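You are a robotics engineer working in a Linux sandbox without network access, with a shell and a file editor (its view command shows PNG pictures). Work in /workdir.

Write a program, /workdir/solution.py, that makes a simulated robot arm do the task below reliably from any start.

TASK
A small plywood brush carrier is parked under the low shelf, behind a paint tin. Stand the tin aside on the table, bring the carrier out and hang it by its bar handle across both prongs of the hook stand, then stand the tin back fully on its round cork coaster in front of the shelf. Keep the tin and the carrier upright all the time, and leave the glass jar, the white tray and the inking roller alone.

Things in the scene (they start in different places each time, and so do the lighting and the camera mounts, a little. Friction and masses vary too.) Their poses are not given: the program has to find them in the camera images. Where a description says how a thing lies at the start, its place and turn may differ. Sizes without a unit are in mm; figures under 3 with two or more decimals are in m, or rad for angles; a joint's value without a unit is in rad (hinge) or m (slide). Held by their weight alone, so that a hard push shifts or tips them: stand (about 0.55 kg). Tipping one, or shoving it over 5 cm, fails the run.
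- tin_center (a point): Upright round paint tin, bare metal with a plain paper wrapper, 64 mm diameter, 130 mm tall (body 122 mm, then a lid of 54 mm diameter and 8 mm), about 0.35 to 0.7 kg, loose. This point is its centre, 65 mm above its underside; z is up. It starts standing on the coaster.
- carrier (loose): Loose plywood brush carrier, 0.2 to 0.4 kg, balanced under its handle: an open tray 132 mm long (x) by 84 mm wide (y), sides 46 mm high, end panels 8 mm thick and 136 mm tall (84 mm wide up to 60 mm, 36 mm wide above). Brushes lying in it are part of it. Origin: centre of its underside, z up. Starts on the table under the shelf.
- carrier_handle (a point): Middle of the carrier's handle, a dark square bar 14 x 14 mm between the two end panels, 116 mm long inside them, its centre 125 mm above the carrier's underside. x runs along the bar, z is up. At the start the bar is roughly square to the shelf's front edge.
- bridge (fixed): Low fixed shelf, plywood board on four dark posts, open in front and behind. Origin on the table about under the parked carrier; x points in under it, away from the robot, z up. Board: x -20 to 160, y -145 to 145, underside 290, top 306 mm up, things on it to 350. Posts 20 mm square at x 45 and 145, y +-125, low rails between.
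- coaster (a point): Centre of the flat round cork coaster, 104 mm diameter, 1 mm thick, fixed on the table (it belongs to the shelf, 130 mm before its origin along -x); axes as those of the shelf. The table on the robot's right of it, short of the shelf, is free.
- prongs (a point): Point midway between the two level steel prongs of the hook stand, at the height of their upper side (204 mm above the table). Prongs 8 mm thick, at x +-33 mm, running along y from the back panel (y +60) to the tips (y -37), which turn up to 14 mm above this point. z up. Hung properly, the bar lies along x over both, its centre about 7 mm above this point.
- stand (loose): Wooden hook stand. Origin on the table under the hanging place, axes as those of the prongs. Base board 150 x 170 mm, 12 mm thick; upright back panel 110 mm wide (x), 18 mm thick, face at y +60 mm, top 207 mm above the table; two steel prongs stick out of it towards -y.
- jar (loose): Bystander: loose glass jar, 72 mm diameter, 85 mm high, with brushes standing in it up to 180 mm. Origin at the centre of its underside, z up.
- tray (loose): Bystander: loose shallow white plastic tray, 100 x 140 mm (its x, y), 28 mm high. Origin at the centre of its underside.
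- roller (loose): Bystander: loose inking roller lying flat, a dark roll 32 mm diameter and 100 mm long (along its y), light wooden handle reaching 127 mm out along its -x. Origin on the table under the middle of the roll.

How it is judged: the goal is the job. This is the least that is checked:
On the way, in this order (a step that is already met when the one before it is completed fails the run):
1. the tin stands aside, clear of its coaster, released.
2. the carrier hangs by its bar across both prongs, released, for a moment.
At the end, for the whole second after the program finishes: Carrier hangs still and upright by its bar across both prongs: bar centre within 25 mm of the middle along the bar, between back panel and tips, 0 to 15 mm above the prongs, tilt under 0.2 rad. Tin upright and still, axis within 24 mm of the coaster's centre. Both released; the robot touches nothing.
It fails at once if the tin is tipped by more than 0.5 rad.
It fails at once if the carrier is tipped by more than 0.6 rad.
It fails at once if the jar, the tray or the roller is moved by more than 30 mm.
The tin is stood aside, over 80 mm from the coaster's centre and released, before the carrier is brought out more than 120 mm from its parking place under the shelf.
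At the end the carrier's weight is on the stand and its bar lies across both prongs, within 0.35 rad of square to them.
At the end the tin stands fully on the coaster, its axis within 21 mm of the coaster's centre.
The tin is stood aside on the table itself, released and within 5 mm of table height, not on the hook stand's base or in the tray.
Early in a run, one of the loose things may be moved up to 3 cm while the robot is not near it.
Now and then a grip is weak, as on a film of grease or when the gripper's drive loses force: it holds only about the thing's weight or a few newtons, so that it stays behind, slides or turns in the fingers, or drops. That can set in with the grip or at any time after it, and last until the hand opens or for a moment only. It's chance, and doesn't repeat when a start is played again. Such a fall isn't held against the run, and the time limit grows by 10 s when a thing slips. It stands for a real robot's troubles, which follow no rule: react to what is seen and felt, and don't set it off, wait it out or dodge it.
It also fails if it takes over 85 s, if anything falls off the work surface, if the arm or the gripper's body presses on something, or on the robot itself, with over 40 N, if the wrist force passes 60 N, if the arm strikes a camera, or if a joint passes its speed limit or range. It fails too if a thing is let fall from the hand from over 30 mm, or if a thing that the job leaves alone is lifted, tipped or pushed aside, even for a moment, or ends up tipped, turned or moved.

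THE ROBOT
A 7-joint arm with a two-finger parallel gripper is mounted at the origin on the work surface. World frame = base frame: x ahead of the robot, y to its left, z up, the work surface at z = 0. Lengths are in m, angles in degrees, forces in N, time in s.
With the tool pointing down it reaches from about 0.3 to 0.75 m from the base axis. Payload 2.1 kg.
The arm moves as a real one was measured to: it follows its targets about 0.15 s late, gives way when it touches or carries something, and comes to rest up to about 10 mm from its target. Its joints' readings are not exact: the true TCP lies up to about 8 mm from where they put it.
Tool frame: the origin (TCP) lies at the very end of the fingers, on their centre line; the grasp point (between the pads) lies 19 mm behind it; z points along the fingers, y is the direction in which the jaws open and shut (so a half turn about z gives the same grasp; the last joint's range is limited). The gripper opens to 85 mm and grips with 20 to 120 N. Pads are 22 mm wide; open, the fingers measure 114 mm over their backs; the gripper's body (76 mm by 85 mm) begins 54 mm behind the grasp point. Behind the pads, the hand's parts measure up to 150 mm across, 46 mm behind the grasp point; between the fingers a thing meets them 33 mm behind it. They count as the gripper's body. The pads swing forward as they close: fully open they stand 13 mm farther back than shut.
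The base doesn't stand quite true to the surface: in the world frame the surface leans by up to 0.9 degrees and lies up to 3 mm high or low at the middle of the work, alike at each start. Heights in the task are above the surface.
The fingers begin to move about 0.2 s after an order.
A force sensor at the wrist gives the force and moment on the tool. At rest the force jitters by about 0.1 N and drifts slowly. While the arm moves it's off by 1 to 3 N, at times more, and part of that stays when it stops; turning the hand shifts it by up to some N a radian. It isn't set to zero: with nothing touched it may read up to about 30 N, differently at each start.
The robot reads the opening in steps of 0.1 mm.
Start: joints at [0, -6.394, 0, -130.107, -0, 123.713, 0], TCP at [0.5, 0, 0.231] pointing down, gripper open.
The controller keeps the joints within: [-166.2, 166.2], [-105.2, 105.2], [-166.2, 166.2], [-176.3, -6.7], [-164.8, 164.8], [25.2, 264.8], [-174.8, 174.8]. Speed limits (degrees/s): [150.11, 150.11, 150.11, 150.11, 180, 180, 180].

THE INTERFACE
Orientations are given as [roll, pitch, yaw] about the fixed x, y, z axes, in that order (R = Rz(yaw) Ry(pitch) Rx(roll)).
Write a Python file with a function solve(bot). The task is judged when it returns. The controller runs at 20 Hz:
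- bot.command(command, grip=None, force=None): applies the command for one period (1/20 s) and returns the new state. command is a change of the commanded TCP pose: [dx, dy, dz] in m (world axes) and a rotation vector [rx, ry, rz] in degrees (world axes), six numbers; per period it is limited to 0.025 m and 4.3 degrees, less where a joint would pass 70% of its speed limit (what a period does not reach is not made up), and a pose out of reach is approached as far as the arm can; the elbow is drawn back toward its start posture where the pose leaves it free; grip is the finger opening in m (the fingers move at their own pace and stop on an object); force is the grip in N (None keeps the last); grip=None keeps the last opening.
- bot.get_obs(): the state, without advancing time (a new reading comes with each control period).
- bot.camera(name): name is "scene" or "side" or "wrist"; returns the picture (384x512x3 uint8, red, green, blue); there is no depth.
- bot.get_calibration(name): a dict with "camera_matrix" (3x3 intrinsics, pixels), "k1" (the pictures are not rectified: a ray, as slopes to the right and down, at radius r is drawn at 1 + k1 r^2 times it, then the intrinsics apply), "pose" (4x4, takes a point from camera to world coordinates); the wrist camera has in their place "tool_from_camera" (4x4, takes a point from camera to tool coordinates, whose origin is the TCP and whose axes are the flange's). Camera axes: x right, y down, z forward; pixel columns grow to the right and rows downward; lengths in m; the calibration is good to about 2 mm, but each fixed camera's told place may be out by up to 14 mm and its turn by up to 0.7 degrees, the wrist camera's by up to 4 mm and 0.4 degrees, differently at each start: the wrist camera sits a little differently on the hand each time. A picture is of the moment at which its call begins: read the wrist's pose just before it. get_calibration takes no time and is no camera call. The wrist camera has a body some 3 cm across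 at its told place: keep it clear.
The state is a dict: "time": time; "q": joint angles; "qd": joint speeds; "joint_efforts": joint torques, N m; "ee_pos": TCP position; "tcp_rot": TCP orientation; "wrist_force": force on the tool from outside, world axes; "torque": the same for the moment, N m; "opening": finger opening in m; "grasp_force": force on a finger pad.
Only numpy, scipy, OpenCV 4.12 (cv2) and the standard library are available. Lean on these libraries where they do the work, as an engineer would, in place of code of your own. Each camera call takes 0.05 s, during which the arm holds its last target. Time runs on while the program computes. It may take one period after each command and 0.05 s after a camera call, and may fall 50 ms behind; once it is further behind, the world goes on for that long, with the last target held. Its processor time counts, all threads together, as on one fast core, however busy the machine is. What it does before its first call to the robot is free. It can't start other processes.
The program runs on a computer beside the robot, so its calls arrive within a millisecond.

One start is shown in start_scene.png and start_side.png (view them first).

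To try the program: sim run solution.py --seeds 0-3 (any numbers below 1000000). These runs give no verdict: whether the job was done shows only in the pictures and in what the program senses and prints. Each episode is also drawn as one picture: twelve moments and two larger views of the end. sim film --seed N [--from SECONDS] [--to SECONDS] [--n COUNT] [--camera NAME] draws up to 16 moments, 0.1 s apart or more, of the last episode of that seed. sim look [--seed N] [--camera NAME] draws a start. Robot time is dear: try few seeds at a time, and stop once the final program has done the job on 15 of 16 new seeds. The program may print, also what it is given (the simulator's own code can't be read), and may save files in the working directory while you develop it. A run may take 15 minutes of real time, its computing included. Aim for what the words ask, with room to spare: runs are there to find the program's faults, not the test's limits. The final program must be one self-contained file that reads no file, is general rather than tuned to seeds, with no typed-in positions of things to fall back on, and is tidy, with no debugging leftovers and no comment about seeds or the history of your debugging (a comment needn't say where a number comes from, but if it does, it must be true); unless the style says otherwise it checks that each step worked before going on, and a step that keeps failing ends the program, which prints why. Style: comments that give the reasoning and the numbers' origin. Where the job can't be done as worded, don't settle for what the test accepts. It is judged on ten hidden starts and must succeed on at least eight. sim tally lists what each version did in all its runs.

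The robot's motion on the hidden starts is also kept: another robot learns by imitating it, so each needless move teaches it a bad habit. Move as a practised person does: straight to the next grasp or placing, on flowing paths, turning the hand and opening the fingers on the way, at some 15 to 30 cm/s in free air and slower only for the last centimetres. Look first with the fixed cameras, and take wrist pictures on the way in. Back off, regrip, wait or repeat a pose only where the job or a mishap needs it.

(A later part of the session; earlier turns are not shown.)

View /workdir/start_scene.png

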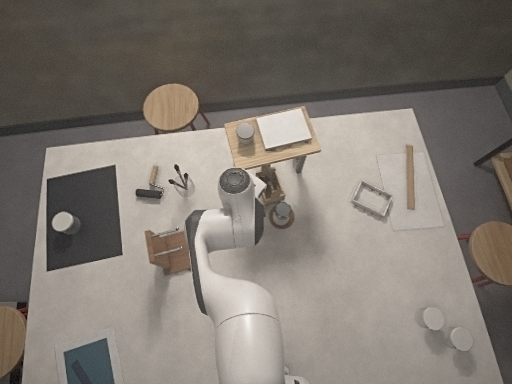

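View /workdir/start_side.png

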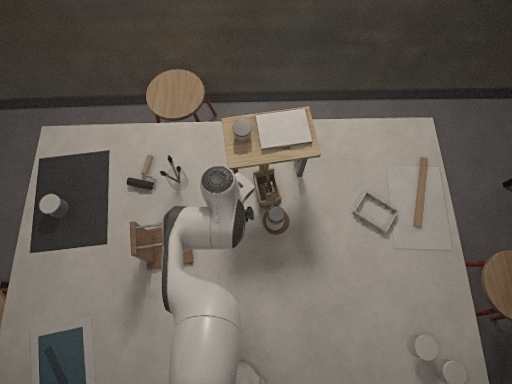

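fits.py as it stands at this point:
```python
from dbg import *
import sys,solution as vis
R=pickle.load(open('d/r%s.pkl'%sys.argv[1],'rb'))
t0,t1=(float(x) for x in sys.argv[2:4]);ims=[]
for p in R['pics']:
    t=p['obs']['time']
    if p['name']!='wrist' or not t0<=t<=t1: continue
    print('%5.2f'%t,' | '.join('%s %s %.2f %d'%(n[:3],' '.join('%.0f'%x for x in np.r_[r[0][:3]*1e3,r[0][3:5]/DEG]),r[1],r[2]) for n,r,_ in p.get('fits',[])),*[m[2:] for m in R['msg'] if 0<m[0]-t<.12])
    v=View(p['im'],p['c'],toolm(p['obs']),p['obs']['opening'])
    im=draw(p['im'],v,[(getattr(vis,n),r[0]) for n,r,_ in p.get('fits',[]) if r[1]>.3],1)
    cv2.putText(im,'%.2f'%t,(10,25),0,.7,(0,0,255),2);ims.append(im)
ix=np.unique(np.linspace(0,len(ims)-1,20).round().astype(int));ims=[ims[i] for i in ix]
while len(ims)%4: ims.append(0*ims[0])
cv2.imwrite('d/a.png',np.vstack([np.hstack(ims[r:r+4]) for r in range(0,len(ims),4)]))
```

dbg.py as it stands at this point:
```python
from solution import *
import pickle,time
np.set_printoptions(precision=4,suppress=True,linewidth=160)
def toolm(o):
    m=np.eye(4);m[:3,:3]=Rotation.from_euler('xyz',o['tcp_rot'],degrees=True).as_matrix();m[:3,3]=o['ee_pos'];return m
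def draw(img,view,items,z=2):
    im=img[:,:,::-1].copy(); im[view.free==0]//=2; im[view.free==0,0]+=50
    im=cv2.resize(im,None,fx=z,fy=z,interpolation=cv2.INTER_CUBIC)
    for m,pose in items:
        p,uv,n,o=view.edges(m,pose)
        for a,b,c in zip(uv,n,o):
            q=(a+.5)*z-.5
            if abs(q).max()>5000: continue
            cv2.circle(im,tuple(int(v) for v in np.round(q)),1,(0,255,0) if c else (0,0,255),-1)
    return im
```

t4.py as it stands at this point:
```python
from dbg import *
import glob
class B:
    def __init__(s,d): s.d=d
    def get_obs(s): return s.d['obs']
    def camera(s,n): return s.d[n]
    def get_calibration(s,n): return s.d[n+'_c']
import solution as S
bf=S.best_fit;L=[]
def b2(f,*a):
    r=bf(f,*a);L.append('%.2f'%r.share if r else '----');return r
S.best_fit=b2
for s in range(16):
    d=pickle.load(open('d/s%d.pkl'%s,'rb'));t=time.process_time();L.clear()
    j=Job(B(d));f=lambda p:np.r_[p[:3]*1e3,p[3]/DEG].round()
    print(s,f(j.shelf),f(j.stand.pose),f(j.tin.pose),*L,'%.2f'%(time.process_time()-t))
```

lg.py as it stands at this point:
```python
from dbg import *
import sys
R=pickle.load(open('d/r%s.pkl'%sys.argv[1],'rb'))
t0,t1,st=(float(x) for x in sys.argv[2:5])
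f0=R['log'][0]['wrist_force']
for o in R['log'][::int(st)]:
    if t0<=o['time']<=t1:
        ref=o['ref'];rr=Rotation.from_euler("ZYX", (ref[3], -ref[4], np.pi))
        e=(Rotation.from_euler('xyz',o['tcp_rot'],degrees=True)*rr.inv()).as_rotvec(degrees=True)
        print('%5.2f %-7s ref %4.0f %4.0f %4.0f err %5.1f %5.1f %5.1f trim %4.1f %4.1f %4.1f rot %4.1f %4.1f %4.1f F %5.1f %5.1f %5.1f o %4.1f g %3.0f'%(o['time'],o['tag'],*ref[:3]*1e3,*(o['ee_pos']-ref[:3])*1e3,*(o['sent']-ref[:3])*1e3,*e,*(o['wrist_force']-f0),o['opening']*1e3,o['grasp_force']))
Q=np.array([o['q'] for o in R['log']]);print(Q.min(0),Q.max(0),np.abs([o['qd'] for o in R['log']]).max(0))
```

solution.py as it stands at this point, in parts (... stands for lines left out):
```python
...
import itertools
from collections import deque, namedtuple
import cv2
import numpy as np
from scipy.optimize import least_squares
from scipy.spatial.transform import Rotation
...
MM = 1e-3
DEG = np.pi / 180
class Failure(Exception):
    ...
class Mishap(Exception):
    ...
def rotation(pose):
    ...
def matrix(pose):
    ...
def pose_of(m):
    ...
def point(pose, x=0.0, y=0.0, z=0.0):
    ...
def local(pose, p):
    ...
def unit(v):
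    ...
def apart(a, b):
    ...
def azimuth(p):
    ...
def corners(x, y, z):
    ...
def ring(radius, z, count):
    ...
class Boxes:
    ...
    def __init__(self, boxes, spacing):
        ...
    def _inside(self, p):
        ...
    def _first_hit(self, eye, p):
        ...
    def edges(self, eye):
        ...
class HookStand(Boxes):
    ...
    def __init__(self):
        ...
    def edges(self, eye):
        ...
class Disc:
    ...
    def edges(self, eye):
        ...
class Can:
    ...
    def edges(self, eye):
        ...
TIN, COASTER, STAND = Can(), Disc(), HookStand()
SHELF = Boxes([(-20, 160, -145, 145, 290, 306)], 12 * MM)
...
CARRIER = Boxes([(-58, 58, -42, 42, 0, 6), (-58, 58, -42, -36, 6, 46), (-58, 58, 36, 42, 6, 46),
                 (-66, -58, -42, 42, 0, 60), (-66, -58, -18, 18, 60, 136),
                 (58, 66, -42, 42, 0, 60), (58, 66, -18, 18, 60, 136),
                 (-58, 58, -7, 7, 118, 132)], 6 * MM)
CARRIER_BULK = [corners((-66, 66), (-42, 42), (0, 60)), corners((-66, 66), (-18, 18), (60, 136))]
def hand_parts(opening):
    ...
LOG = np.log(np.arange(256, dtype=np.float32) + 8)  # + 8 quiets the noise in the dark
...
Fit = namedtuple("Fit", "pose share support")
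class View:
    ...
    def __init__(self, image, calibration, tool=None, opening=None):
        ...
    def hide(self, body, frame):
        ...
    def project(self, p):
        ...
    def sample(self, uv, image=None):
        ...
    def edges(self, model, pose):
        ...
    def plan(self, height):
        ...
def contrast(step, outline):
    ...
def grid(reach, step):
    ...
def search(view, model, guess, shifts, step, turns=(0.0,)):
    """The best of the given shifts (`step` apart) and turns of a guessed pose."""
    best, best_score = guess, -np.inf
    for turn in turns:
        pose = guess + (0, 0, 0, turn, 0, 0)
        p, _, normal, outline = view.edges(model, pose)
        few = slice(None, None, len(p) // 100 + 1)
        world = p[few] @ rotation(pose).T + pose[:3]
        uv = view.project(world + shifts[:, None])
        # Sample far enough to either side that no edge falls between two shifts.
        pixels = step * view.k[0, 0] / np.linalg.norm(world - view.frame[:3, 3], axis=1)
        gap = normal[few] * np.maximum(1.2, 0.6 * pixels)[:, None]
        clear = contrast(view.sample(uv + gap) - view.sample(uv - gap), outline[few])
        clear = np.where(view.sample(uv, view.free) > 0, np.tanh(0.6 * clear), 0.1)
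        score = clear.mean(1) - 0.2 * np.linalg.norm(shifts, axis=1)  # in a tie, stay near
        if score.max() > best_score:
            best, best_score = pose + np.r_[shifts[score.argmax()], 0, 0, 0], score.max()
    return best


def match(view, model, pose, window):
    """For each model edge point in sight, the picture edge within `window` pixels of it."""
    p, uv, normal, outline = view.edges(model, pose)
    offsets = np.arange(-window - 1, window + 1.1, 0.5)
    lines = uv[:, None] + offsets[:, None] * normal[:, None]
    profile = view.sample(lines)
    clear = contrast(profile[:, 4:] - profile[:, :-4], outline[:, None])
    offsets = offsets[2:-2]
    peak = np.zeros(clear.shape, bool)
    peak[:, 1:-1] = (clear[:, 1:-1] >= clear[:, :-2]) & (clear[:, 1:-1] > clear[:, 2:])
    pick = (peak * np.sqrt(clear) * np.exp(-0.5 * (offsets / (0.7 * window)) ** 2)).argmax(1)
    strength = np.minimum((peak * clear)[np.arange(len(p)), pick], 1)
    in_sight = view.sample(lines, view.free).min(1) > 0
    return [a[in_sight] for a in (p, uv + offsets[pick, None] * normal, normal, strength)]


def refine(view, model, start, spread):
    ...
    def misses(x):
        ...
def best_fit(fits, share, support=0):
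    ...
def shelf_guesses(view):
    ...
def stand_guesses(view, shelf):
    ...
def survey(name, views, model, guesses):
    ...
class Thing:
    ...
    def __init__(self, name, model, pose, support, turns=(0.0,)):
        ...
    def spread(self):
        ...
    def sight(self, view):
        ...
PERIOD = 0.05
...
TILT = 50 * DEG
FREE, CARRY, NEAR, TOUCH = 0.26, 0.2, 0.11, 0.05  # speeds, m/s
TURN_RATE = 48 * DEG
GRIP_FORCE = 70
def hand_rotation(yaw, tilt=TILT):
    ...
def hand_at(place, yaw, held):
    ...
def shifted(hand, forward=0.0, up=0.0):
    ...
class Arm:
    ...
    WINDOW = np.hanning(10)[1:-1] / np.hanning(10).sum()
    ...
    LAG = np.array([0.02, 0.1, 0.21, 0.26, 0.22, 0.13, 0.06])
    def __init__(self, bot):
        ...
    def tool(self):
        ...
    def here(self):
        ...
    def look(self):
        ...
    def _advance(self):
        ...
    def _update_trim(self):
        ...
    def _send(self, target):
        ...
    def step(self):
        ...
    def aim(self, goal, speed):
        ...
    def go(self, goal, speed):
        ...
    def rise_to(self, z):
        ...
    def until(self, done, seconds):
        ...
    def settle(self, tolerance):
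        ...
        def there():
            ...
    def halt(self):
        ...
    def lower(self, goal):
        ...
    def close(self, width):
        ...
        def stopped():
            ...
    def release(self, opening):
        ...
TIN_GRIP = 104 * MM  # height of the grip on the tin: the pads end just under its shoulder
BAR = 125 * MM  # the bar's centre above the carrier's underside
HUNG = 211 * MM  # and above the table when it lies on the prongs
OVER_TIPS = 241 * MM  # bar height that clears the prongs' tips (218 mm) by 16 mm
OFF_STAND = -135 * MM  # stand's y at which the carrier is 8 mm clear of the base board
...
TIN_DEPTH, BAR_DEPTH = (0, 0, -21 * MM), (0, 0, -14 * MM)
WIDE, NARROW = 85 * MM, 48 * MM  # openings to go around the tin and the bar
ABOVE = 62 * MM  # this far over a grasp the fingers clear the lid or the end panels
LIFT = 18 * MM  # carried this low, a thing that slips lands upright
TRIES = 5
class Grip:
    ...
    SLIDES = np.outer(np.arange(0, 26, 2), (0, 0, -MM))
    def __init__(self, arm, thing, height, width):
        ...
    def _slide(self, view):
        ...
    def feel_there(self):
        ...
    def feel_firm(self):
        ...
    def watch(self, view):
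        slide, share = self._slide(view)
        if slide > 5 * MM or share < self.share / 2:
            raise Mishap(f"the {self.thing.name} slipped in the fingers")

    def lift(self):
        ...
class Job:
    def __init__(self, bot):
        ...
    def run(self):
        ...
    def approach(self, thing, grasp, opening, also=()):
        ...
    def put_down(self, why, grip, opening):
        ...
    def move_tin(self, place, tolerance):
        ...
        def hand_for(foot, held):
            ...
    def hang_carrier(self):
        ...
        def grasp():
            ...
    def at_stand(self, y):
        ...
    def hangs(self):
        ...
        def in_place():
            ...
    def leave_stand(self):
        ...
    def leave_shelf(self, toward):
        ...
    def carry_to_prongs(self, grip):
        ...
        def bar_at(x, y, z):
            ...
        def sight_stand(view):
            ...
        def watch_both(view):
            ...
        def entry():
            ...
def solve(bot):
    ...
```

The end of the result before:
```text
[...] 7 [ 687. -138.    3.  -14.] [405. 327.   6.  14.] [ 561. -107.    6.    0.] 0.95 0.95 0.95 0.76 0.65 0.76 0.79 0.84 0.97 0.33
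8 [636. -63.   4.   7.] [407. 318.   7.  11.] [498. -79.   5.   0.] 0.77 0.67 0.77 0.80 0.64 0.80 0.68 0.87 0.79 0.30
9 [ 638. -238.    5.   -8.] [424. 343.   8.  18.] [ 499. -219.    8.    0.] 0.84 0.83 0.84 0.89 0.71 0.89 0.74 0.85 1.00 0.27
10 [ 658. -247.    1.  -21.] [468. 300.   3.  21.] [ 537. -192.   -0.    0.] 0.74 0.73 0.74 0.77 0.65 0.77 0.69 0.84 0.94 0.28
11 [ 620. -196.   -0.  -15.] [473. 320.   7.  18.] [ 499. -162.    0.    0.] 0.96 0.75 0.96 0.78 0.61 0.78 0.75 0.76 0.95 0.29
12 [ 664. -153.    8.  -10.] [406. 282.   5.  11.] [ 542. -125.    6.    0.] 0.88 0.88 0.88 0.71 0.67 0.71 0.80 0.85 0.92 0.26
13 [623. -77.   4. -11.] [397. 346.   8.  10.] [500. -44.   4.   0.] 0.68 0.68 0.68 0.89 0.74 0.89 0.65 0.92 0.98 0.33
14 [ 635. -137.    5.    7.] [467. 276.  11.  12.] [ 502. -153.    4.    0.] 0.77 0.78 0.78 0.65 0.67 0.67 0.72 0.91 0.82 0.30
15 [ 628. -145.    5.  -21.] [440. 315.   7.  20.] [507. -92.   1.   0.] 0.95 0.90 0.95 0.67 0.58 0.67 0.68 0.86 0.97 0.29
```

```bash
cd /workdir; cat solution.py wrap.py > dev.py; sim run dev.py --seeds 0,6,7,9,13,14 | grep -v drawn
```

```text
seed 0: ran (18.96 s, 0.36 s of it while the program computed)
  peaks (forces smoothed over 0.04 s; joint_speed as a share of its limit): {'wrist_N': 6.45, 'joint_speed': 0.58}
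  printed:
    Mishap at 3.7 s: the tin slipped in the fingers
    Mishap at 6.8 s: the tin slipped in the fingers
    Mishap at 9.3 s: the tin slipped in the fingers
    Mishap at 13.3 s: the tin slipped in the fingers
    Mishap at 16.4 s: the tin slipped in the fingers
    Stopped: the tin could not be stood in its place
    rec 1212099 q4min -164.3 q3 5 q5 1 qdmax 97
    slide max 18.3 share min 0.83
seed 6: ran (17.27 s, 0.33 s of it while the program computed)
  peaks (forces smoothed over 0.04 s; joint_speed as a share of its limit): {'wrist_N': 6.19, 'joint_speed': 0.59}
  printed:
    Mishap at 3.7 s: the tin slipped in the fingers
    Mishap at 6.7 s: the tin slipped in the fingers
    Mishap at 9.1 s: the tin slipped in the fingers
    Mishap at 12.2 s: the tin slipped in the fingers
    Mishap at 14.6 s: the tin slipped in the fingers
    Stopped: the tin could not be stood in its place
    rec 1203518 q4min -165.0 q3 5 q5 3 qdmax 100
    slide max 16.9 share min 1.00
seed 7: ran (17.73 s, 0.38 s of it while the program computed)
  peaks (forces smoothed over 0.04 s; joint_speed as a share of its limit): {'wrist_N': 6.46, 'joint_speed': 0.58}
  printed:
    Mishap at 3.6 s: the tin slipped in the fingers
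    Mishap at 6.5 s: the tin slipped in the fingers
    Mishap at 8.8 s: the tin slipped in the fingers
    Mishap at 11.8 s: the tin slipped in the fingers
    Mishap at 15.1 s: the tin slipped in the fingers
    Stopped: the tin could not be stood in its place
    rec 1167885 q4min -166.4 q3 4 q5 1 qdmax 95
    slide max 23.5 share min 1.00
seed 9: ran (17.52 s, 0.32 s of it while the program computed)
  peaks (forces smoothed over 0.04 s; joint_speed as a share of its limit): {'wrist_N': 7.0, 'joint_speed': 0.59}
  printed:
    Mishap at 3.7 s: the tin slipped in the fingers
    Mishap at 6.7 s: the tin slipped in the fingers
    Mishap at 9.4 s: the tin slipped in the fingers
    Mishap at 12.2 s: the tin slipped in the fingers
    Mishap at 14.9 s: the tin slipped in the fingers
    Stopped: the tin could not be stood in its place
    rec 1181184 q4min -165.4 q3 6 q5 4 qdmax 102
    slide max 15.9 share min 0.72
seed 13: ran (17.37 s, 0.38 s of it while the program computed)
  peaks (forces smoothed over 0.04 s; joint_speed as a share of its limit): {'wrist_N': 5.76, 'joint_speed': 0.6}
  printed:
    Mishap at 3.6 s: the tin slipped in the fingers
    Mishap at 6.6 s: the tin slipped in the fingers
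    Mishap at 9.2 s: the tin slipped in the fingers
    Mishap at 11.8 s: the tin slipped in the fingers
    Mishap at 14.8 s: the tin slipped in the fingers
    Stopped: the tin could not be stood in its place
    rec 1197258 q4min -171.5 q3 1 q5 0 qdmax 98
    slide max 16.5 share min 0.90
seed 14: ran (17.24 s, 0.29 s of it while the program computed)
  peaks (forces smoothed over 0.04 s; joint_speed as a share of its limit): {'wrist_N': 5.76, 'joint_speed': 0.59}
  printed:
    Mishap at 3.5 s: the tin slipped in the fingers
    Mishap at 6.5 s: the tin slipped in the fingers
    Mishap at 9.0 s: the tin slipped in the fingers
    Mishap at 11.7 s: the tin slipped in the fingers
    Mishap at 14.6 s: the tin slipped in the fingers
    Stopped: the tin could not be stood in its place
    rec 1186505 q4min -168.3 q3 4 q5 3 qdmax 100
    slide max 10.5 share min 0.92
6 run
```

```bash
cd /workdir; python3 fits.py 1212099 1.5 7.2 | cut -c1-200;
```

View /workdir/d/a.png

```text
 1.66 TIN 544 -160 6 0 0 0.93 70 | COA 542 -168 6 0 -0 0.71 20
 1.91 TIN 544 -157 7 0 -0 0.85 57 | COA 542 -166 7 0 -0 0.69 19
 2.16 TIN 543 -157 8 0 -0 0.84 56 | COA 541 -165 7 0 -0 0.68 19
 3.11 TIN 542 -154 12 0 -0 0.65 20 | TIN 547 -156 -6 -0 -0 0.37 13 ('in 18.3 1.00',)
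 3.71 TIN 545 -152 4 0 -1 0.35 14 ('in 17.1 0.94',)
 4.86 TIN 528 -146 13 0 -0 0.54 14 | TIN 536 -150 11 0 -1 0.77 28
 6.16 TIN 539 -148 11 0 -0 0.62 20 | TIN 538 -148 11 0 -0 0.64 24 | TIN 538 -147 2 0 -3 0.66 29 ('in 8.9 1.00',)
 6.81 TIN 537 -147 12 0 -2 0.61 30 ('in 9.4 0.93',)
```

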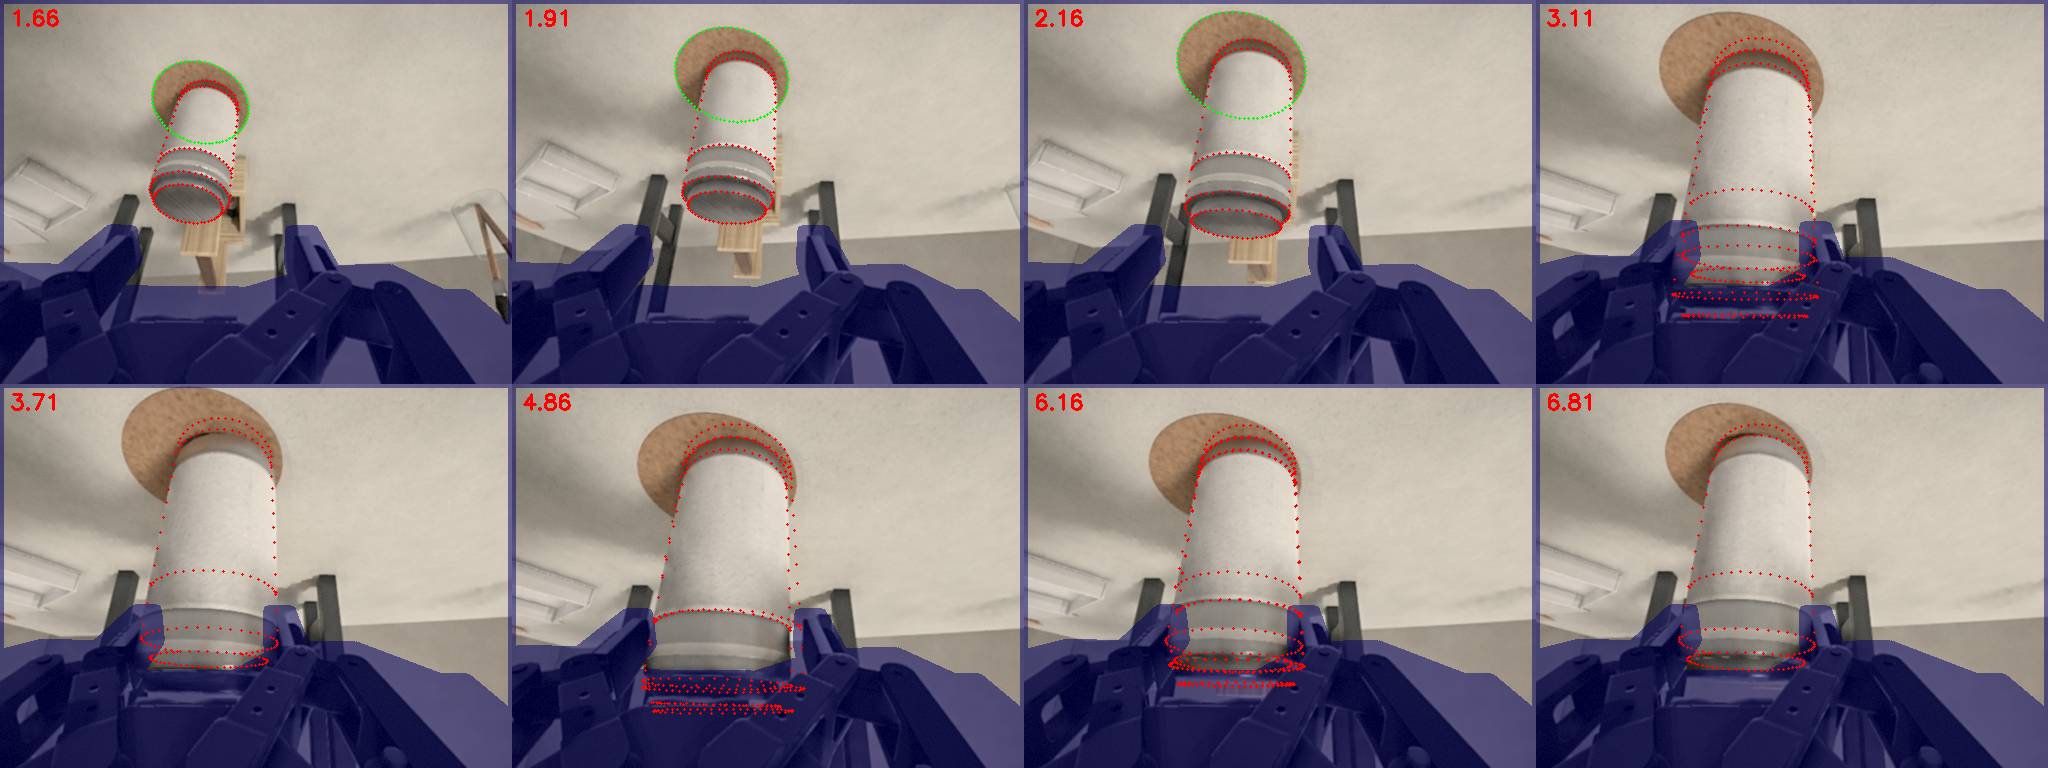

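```bash
cd /workdir; python3 - <<'E'
s=open('solution.py').read()
a='''        p, _, normal, outline = view.edges(model, pose)
        few = slice(None, None, len(p) // 100 + 1)
'''
b='''        p, uv, normal, outline = view.edges(model, pose)
        # Only points in sight to begin with, or a shift would gain by bringing in more.
        few = np.flatnonzero(view.sample(uv[None], view.free))
        if not len(few):
            continue
        few = few[::len(few) // 100 + 1]
'''
assert a in s
open('solution.py','w').write(s.replace(a,b))
E
cat > t5.py <<'E'
from dbg import *
import glob,solution as S
for f in sorted(glob.glob('d/r*.pkl')):
    R=pickle.load(open(f,'rb'));g=None;out=[];last={}
    for p in R['pics']:
        if p['name']!='wrist':continue
        o=p['obs'];v=View(p['im'],p['c'],toolm(o),o['opening'])
        if o['grasp_force']>3:
            if g is None:
                nm='TIN' if o['opening']>.04 else 'CARRIER'
                th=Thing(nm,getattr(S,nm),last[nm],12,(0,) if nm=='TIN' else (-.05,.05));th.seen=True;ok=th.sight(v)
                g=Grip.__new__(Grip);g.thing=th;g.seat=np.linalg.inv(v.tool)@matrix(th.pose);b=g._slide(v)
                out.append('\n   %s %.1f %s %.1f/%.2f:'%(nm[:3],o['time'],ok,b[0]*1e3,b[1]))
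            else:
                r=g._slide(v);out.append('%.1f/%.2f'%(r[0]*1e3,r[1]/b[1]))
        else:
            g=None
            for n,r,_ in p.get('fits',[]):
                if r[1]>.65: last[n]=r[0]
    print(f,*out)
E
python3 t5.py; python3 t4.py
```

```text
d/r1167458.pkl 
   TIN 3.0 True 0.1/0.62: 0.1/0.95 0.6/0.98 0.7/0.93 0.3/0.91 0.3/0.91 0.3/1.02 
   CAR 8.2 True 1.3/0.74: 7.4/1.06 
   CAR 11.5 True 0.8/0.72: 7.7/0.94 
   CAR 14.7 True 0.5/0.72: 0.8/1.09 1.1/1.02 0.7/1.12 0.8/1.04 1.0/1.01 2.0/1.01 0.9/1.00 1.0/1.02 1.2/0.94 0.9/0.92 0.9/0.96 1.0/0.97 0.7/0.88 1.0/0.98 1.1/0.96 2.6/0.99 2.0/0.95 
   TIN 23.9 True 0.0/0.74: 0.7/0.82 0.5/0.74 0.7/0.70 0.5/0.78 0.6/0.86 1.0/0.92 0.8/0.86
d/r1167885.pkl 
   TIN 3.0 True 0.2/0.74: 0.2/1.02 
   TIN 6.0 True 0.3/0.74: 0.5/0.90 
   TIN 8.3 True 0.3/0.72: 3.2/1.00 
   TIN 11.3 True 0.1/0.73: 11.6/1.03 
   TIN 14.5 True 0.3/0.75: 0.5/0.95
d/r1181184.pkl 
   TIN 3.1 True 0.2/0.71: 0.7/1.06 
   TIN 6.1 True 0.5/0.76: 0.6/1.07 
   TIN 8.9 True 1.9/0.79: 2.1/1.01 
   TIN 11.5 True 0.2/0.79: 2.3/0.92 
   TIN 14.3 True 0.2/0.76: 0.2/1.07
d/r1186505.pkl 
   TIN 2.9 True 0.2/0.75: 0.2/0.97 
   TIN 5.9 True 0.1/0.77: 0.4/0.95 
   TIN 8.4 True 0.3/0.80: 0.2/0.95 
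   TIN 11.2 True 0.9/0.77: 0.7/0.83 
   TIN 14.1 True 0.2/0.79: 1.0/0.94
d/r1194550.pkl 
   TIN 3.0 True 0.2/0.66: 1.7/1.05 3.1/1.12 2.9/1.12 2.9/1.07 2.3/0.99 2.4/0.99 2.6/0.96 
   CAR 8.4 True 0.1/0.88: 0.6/1.01 0.6/1.02 0.5/0.99 0.4/0.99 0.4/0.96 0.6/0.99 0.7/1.04 0.8/1.01 0.8/1.04 1.0/1.04 1.0/1.02 1.0/0.99 0.8/1.02 0.9/0.95 0.9/0.94 0.8/0.92 1.0/0.92 0.8/0.99 0.9/0.94 
   TIN 18.2 True 0.1/0.61: 0.3/1.05 0.5/1.05 0.5/1.10 0.3/1.11 0.3/1.05 0.5/1.07 0.5/1.15
d/r1197258.pkl 
   TIN 3.0 True 0.4/0.77: 0.9/0.94 
   TIN 6.0 True 1.1/0.77: 1.3/0.78 
   TIN 8.6 True 1.6/0.73: 1.2/0.97 
   TIN 11.3 True 0.1/0.77: 0.2/0.92 
   TIN 14.2 True 0.5/0.72: 0.3/0.96
d/r1200163.pkl 
   TIN 3.1 True 0.3/0.77: 1.0/0.81 1.8/0.75 2.1/0.89 2.0/0.85 1.7/0.87 2.0/0.77 
   CAR 8.3 True 0.2/0.84: 0.6/0.99 0.7/0.99 0.7/0.98 0.6/0.96 0.6/1.04 0.5/0.93 0.5/0.97 0.7/0.96 0.6/1.02 0.7/0.95 0.6/0.94 0.5/0.93 0.6/0.93 0.5/0.90 0.5/0.93 0.7/0.88 0.7/0.90 0.6/0.91 0.6/0.90 0.8/0.89 
   TIN 18.3 True 0.2/0.82: 0.8/0.89 1.3/0.91 1.3/0.78 0.2/0.82 0.3/0.87 0.4/0.86 0.5/0.84
d/r1203518.pkl 
   TIN 3.1 True 0.1/0.79: 0.9/0.81 
   TIN 6.1 True 0.9/0.71: 0.9/0.98 
   TIN 8.5 True 0.6/0.74: 0.8/1.00 
   TIN 11.6 True 2.1/0.73: 1.4/0.95 
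   TIN 13.9 True 0.1/0.78: 0.8/0.89
d/r1212099.pkl 
   TIN 3.1 True 0.3/0.62: 0.8/1.05 
   TIN 6.2 True 0.1/0.63: 0.7/1.06 
   TIN 8.6 True 0.2/0.64: 0.2/0.97 
   TIN 12.7 True 0.5/0.68: 1.8/1.17 
   TIN 15.7 True 0.3/0.78: 0.6/1.04
0 [ 667. -214.    3.  -16.] [577. 299.   3.   5.] [ 543. -170.    3.    0.] 0.79 0.86 0.86 0.75 0.66 0.75 0.87 0.86 0.81 0.30
1 [669. -49.   4.   2.] [478. 314.   4.  11.] [539. -63.   1.   0.] 0.76 0.84 0.84 0.70 0.64 0.70 0.72 0.89 0.90 0.26
2 [ 654. -198.    1.  -14.] [497. 354.   8.  15.] [ 523. -165.   -1.    0.] 0.91 0.91 0.91 0.84 0.80 0.84 0.79 0.88 0.92 0.28
3 [ 637. -220.    5.   -2.] [510. 267.   4.  21.] [ 507. -224.    7.    0.] 0.98 0.94 0.98 0.71 0.68 0.71 0.74 0.79 0.92 0.32
4 [ 680. -190.   -0.  -13.] [515. 282.   2.   9.] [ 557. -163.   -1.    0.] 0.64 0.83 0.83 0.70 0.61 0.70 0.83 0.74 0.79 0.27
5 [ 634. -134.    1.   -8.] [458. 300.   3.  19.] [ 497. -105.    3.    0.] 0.84 0.72 0.84 0.73 0.72 0.73 0.68 0.87 0.92 0.29
6 [ 648. -176.    5.   -2.] [414. 390.   7.  18.] [ 517. -178.    7.    0.] 0.81 0.83 0.83 0.86 0.82 0.86 0.75 0.82 0.89 0.25
7 [ 687. -138.    3.  -14.] [405. 327.   6.  14.] [ 561. -107.    6.    0.] 0.95 0.95 0.95 0.76 0.65 0.76 0.79 0.84 0.97 0.32
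8 [636. -63.   4.   7.] [407. 318.   7.  11.] [498. -79.   5.   0.] 0.77 0.67 0.77 0.80 0.64 0.80 0.68 0.87 0.80 0.28
9 [ 638. -238.    5.   -8.] [424. 343.   8.  18.] [ 499. -219.    8.    0.] 0.84 0.83 0.84 0.89 0.71 0.89 0.74 0.85 1.00 0.27
10 [ 658. -247.    1.  -21.] [468. 300.   3.  21.] [ 537. -192.   -0.    0.] 0.74 0.73 0.74 0.77 0.65 0.77 0.69 0.84 0.92 0.28
11 [ 620. -196.   -0.  -15.] [473. 320.   7.  18.] [ 499. -162.    0.    0.] 0.96 0.75 0.96 0.78 0.61 0.78 0.75 0.76 0.95 0.29
12 [ 664. -153.    8.  -10.] [406. 282.   5.  11.] [ 542. -125.    6.    0.] 0.88 0.88 0.88 0.71 0.67 0.71 0.80 0.85 0.92 0.25
13 [623. -77.   4. -11.] [397. 346.   8.  10.] [500. -44.   4.   0.] 0.68 0.68 0.68 0.89 0.74 0.89 0.65 0.92 0.98 0.31
14 [ 635. -137.    5.    7.] [467. 276.  11.  12.] [ 502. -153.    4.    0.] 0.77 0.78 0.78 0.65 0.67 0.67 0.72 0.91 0.82 0.28
15 [ 628. -145.    5.  -21.] [440. 315.   7.  20.] [507. -92.   1.   0.] 0.95 0.90 0.95 0.67 0.58 0.67 0.68 0.86 0.97 0.28
```

```bash
cd /workdir; python3 lg.py 1167885 11.1 13.4 2; sed -i 's/if slide > 5 \* MM or/if slide > 6 * MM or/' solution.py; cat solution.py wrap.py > dev.py; sim run dev.py --seeds 0,13 | grep -v drawn
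```

```text
11.18         ref  565  -96  100 err   1.4  -0.6   0.1 trim  0.2 -7.5  5.6 rot -0.0 -0.5  0.0 F  -0.8   0.0   0.3 o 65.8 g   0
11.28         ref  565  -96  100 err   0.5  -0.7   0.7 trim  0.2 -7.5  5.6 rot -0.1 -0.6 -0.0 F  -0.4  -0.2   0.5 o 62.5 g  80
11.43         ref  565  -96  100 err   0.6  -0.5   1.1 trim  0.1 -7.4  9.4 rot -0.1 -0.6 -0.0 F  -0.3   0.5  -0.5 o 62.5 g  78
11.53         ref  565  -96  103 err   0.6  -0.4  -0.8 trim -0.1 -7.3  7.5 rot -0.1 -0.6 -0.0 F  -0.4   0.3  -2.2 o 63.2 g  34
11.63         ref  565  -96  109 err   0.2  -0.4  -6.2 trim -0.2 -7.2  6.8 rot -0.1 -0.7 -0.0 F  -0.4   0.2  -2.5 o 63.3 g  32
11.73         ref  565  -96  115 err   0.6  -0.4 -10.0 trim -0.2 -7.1  7.0 rot -0.1 -0.9 -0.0 F  -0.7  -0.3  -2.8 o 63.2 g  30
11.83         ref  565  -96  118 err   2.2  -0.9  -6.3 trim -0.6 -6.9  7.2 rot -0.2 -1.3 -0.1 F  -0.6  -0.8  -2.5 o 63.2 g  23
11.98         ref  565  -96  118 err   4.0  -1.8   4.7 trim -1.6 -6.4  6.8 rot -0.3 -1.7 -0.1 F   1.0   0.6   1.1 o 58.7 g   1
12.08         ref  565  -96  118 err   1.7  -1.3   5.2 trim -1.6 -6.4  6.8 rot -0.2 -1.0 -0.1 F  -0.4   0.2  -2.0 o 51.7 g  67
12.18         ref  565  -96  118 err  -0.4  -0.9   4.9 trim -1.6 -6.4  6.8 rot -0.3 -0.9 -0.0 F  -0.2   0.1  -0.6 o 51.7 g  68
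12.28         ref  565  -96  118 err  -0.6  -0.9   4.9 trim -1.6 -6.4  6.8 rot -0.3 -0.8  0.0 F  -0.4  -0.2   0.2 o 64.8 g   0
12.38         ref  565  -96  118 err  -0.5  -0.8   5.0 trim -1.6 -6.4  6.8 rot -0.3 -0.9  0.0 F  -0.5   0.2   0.2 o 78.5 g   0
12.53         ref  565  -96  118 err  -0.5  -0.9   4.8 trim -1.5 -6.3  5.7 rot -0.3 -0.8  0.0 F  -0.5   0.1   0.3 o 85.0 g   0
12.63         ref  565  -96  122 err  -0.5  -0.9   0.8 trim -1.3 -6.0  4.2 rot -0.3 -0.9  0.0 F  -0.5  -0.1   0.2 o 85.0 g   0
12.78         ref  564  -96  142 err   0.5  -1.0 -16.9 trim -1.1 -5.7  3.4 rot -0.3 -1.0  0.0 F  -0.9   0.2  -0.2 o 85.0 g   0
12.88         ref  559  -95  155 err   8.1  -2.2 -22.3 trim -1.5 -5.4  3.4 rot -0.3 -1.2  0.0 F  -1.9   0.5  -0.7 o 85.0 g   0
13.03         ref  537  -92  160 err  31.1  -6.0  -5.1 trim -3.7 -4.8  5.2 rot -0.4 -1.6 -0.0 F   0.6  -0.3   0.9 o 85.0 g   0
13.13         ref  526  -90  160 err  30.9  -6.1   5.2 trim -7.1 -3.9  3.0 rot -0.3 -1.4 -0.1 F   0.3  -0.6   1.9 o 85.0 g   0
13.28         ref  524  -89  155 err   1.0  -0.8   7.0 trim -10.4 -3.1  0.9 rot  0.0  0.1 -0.1 F  -1.3   0.3   0.1 o 85.0 g   0
13.38         ref  527  -89  147 err -14.7   2.2  10.3 trim -6.7 -3.8  1.0 rot  0.2  1.0 -0.1 F  -2.6  -0.5   0.3 o 85.0 g   0
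[  -8.9342   -9.2246   -3.9486 -166.4074   -0.7613  123.7058   -0.0978] [   0.001    24.827     0.0004 -130.1268    0.0028  229.3504    1.0611] [ 8.4451 49.3614  7.8145 45.4838  3.1214 94.9998  2.0683]
seed 0: ran (25.35 s, 0.45 s of it while the program computed)
  peaks (forces smoothed over 0.04 s; joint_speed as a share of its limit): {'wrist_N': 6.89, 'joint_speed': 0.58}
  printed:
    tin off 3.9; Mishap at 9.1 s: the carrier slipped in the fingers
    hang True [  5.  -7. 214.] yaw -1 r 0.645
    tin off 3.6; rec 1212099 q4min -161.5 q3 26 q5 95 qdmax 105
    slide max 9.4 share min 0.88
seed 13: ran (25.26 s, 0.41 s of it while the program computed)
  peaks (forces smoothed over 0.04 s; joint_speed as a share of its limit): {'wrist_N': 5.89, 'joint_speed': 0.69}
  printed:
    tin off 1.6; hang True [  2.  -8. 211.] yaw -10 r 0.504
    Mishap at 17.9 s: the tin slipped in the fingers
    tin off 4.7; rec 1197258 q4min -172.6 q3 48 q5 99 qdmax 123
    slide max 7.8 share min 0.58
2 run
```

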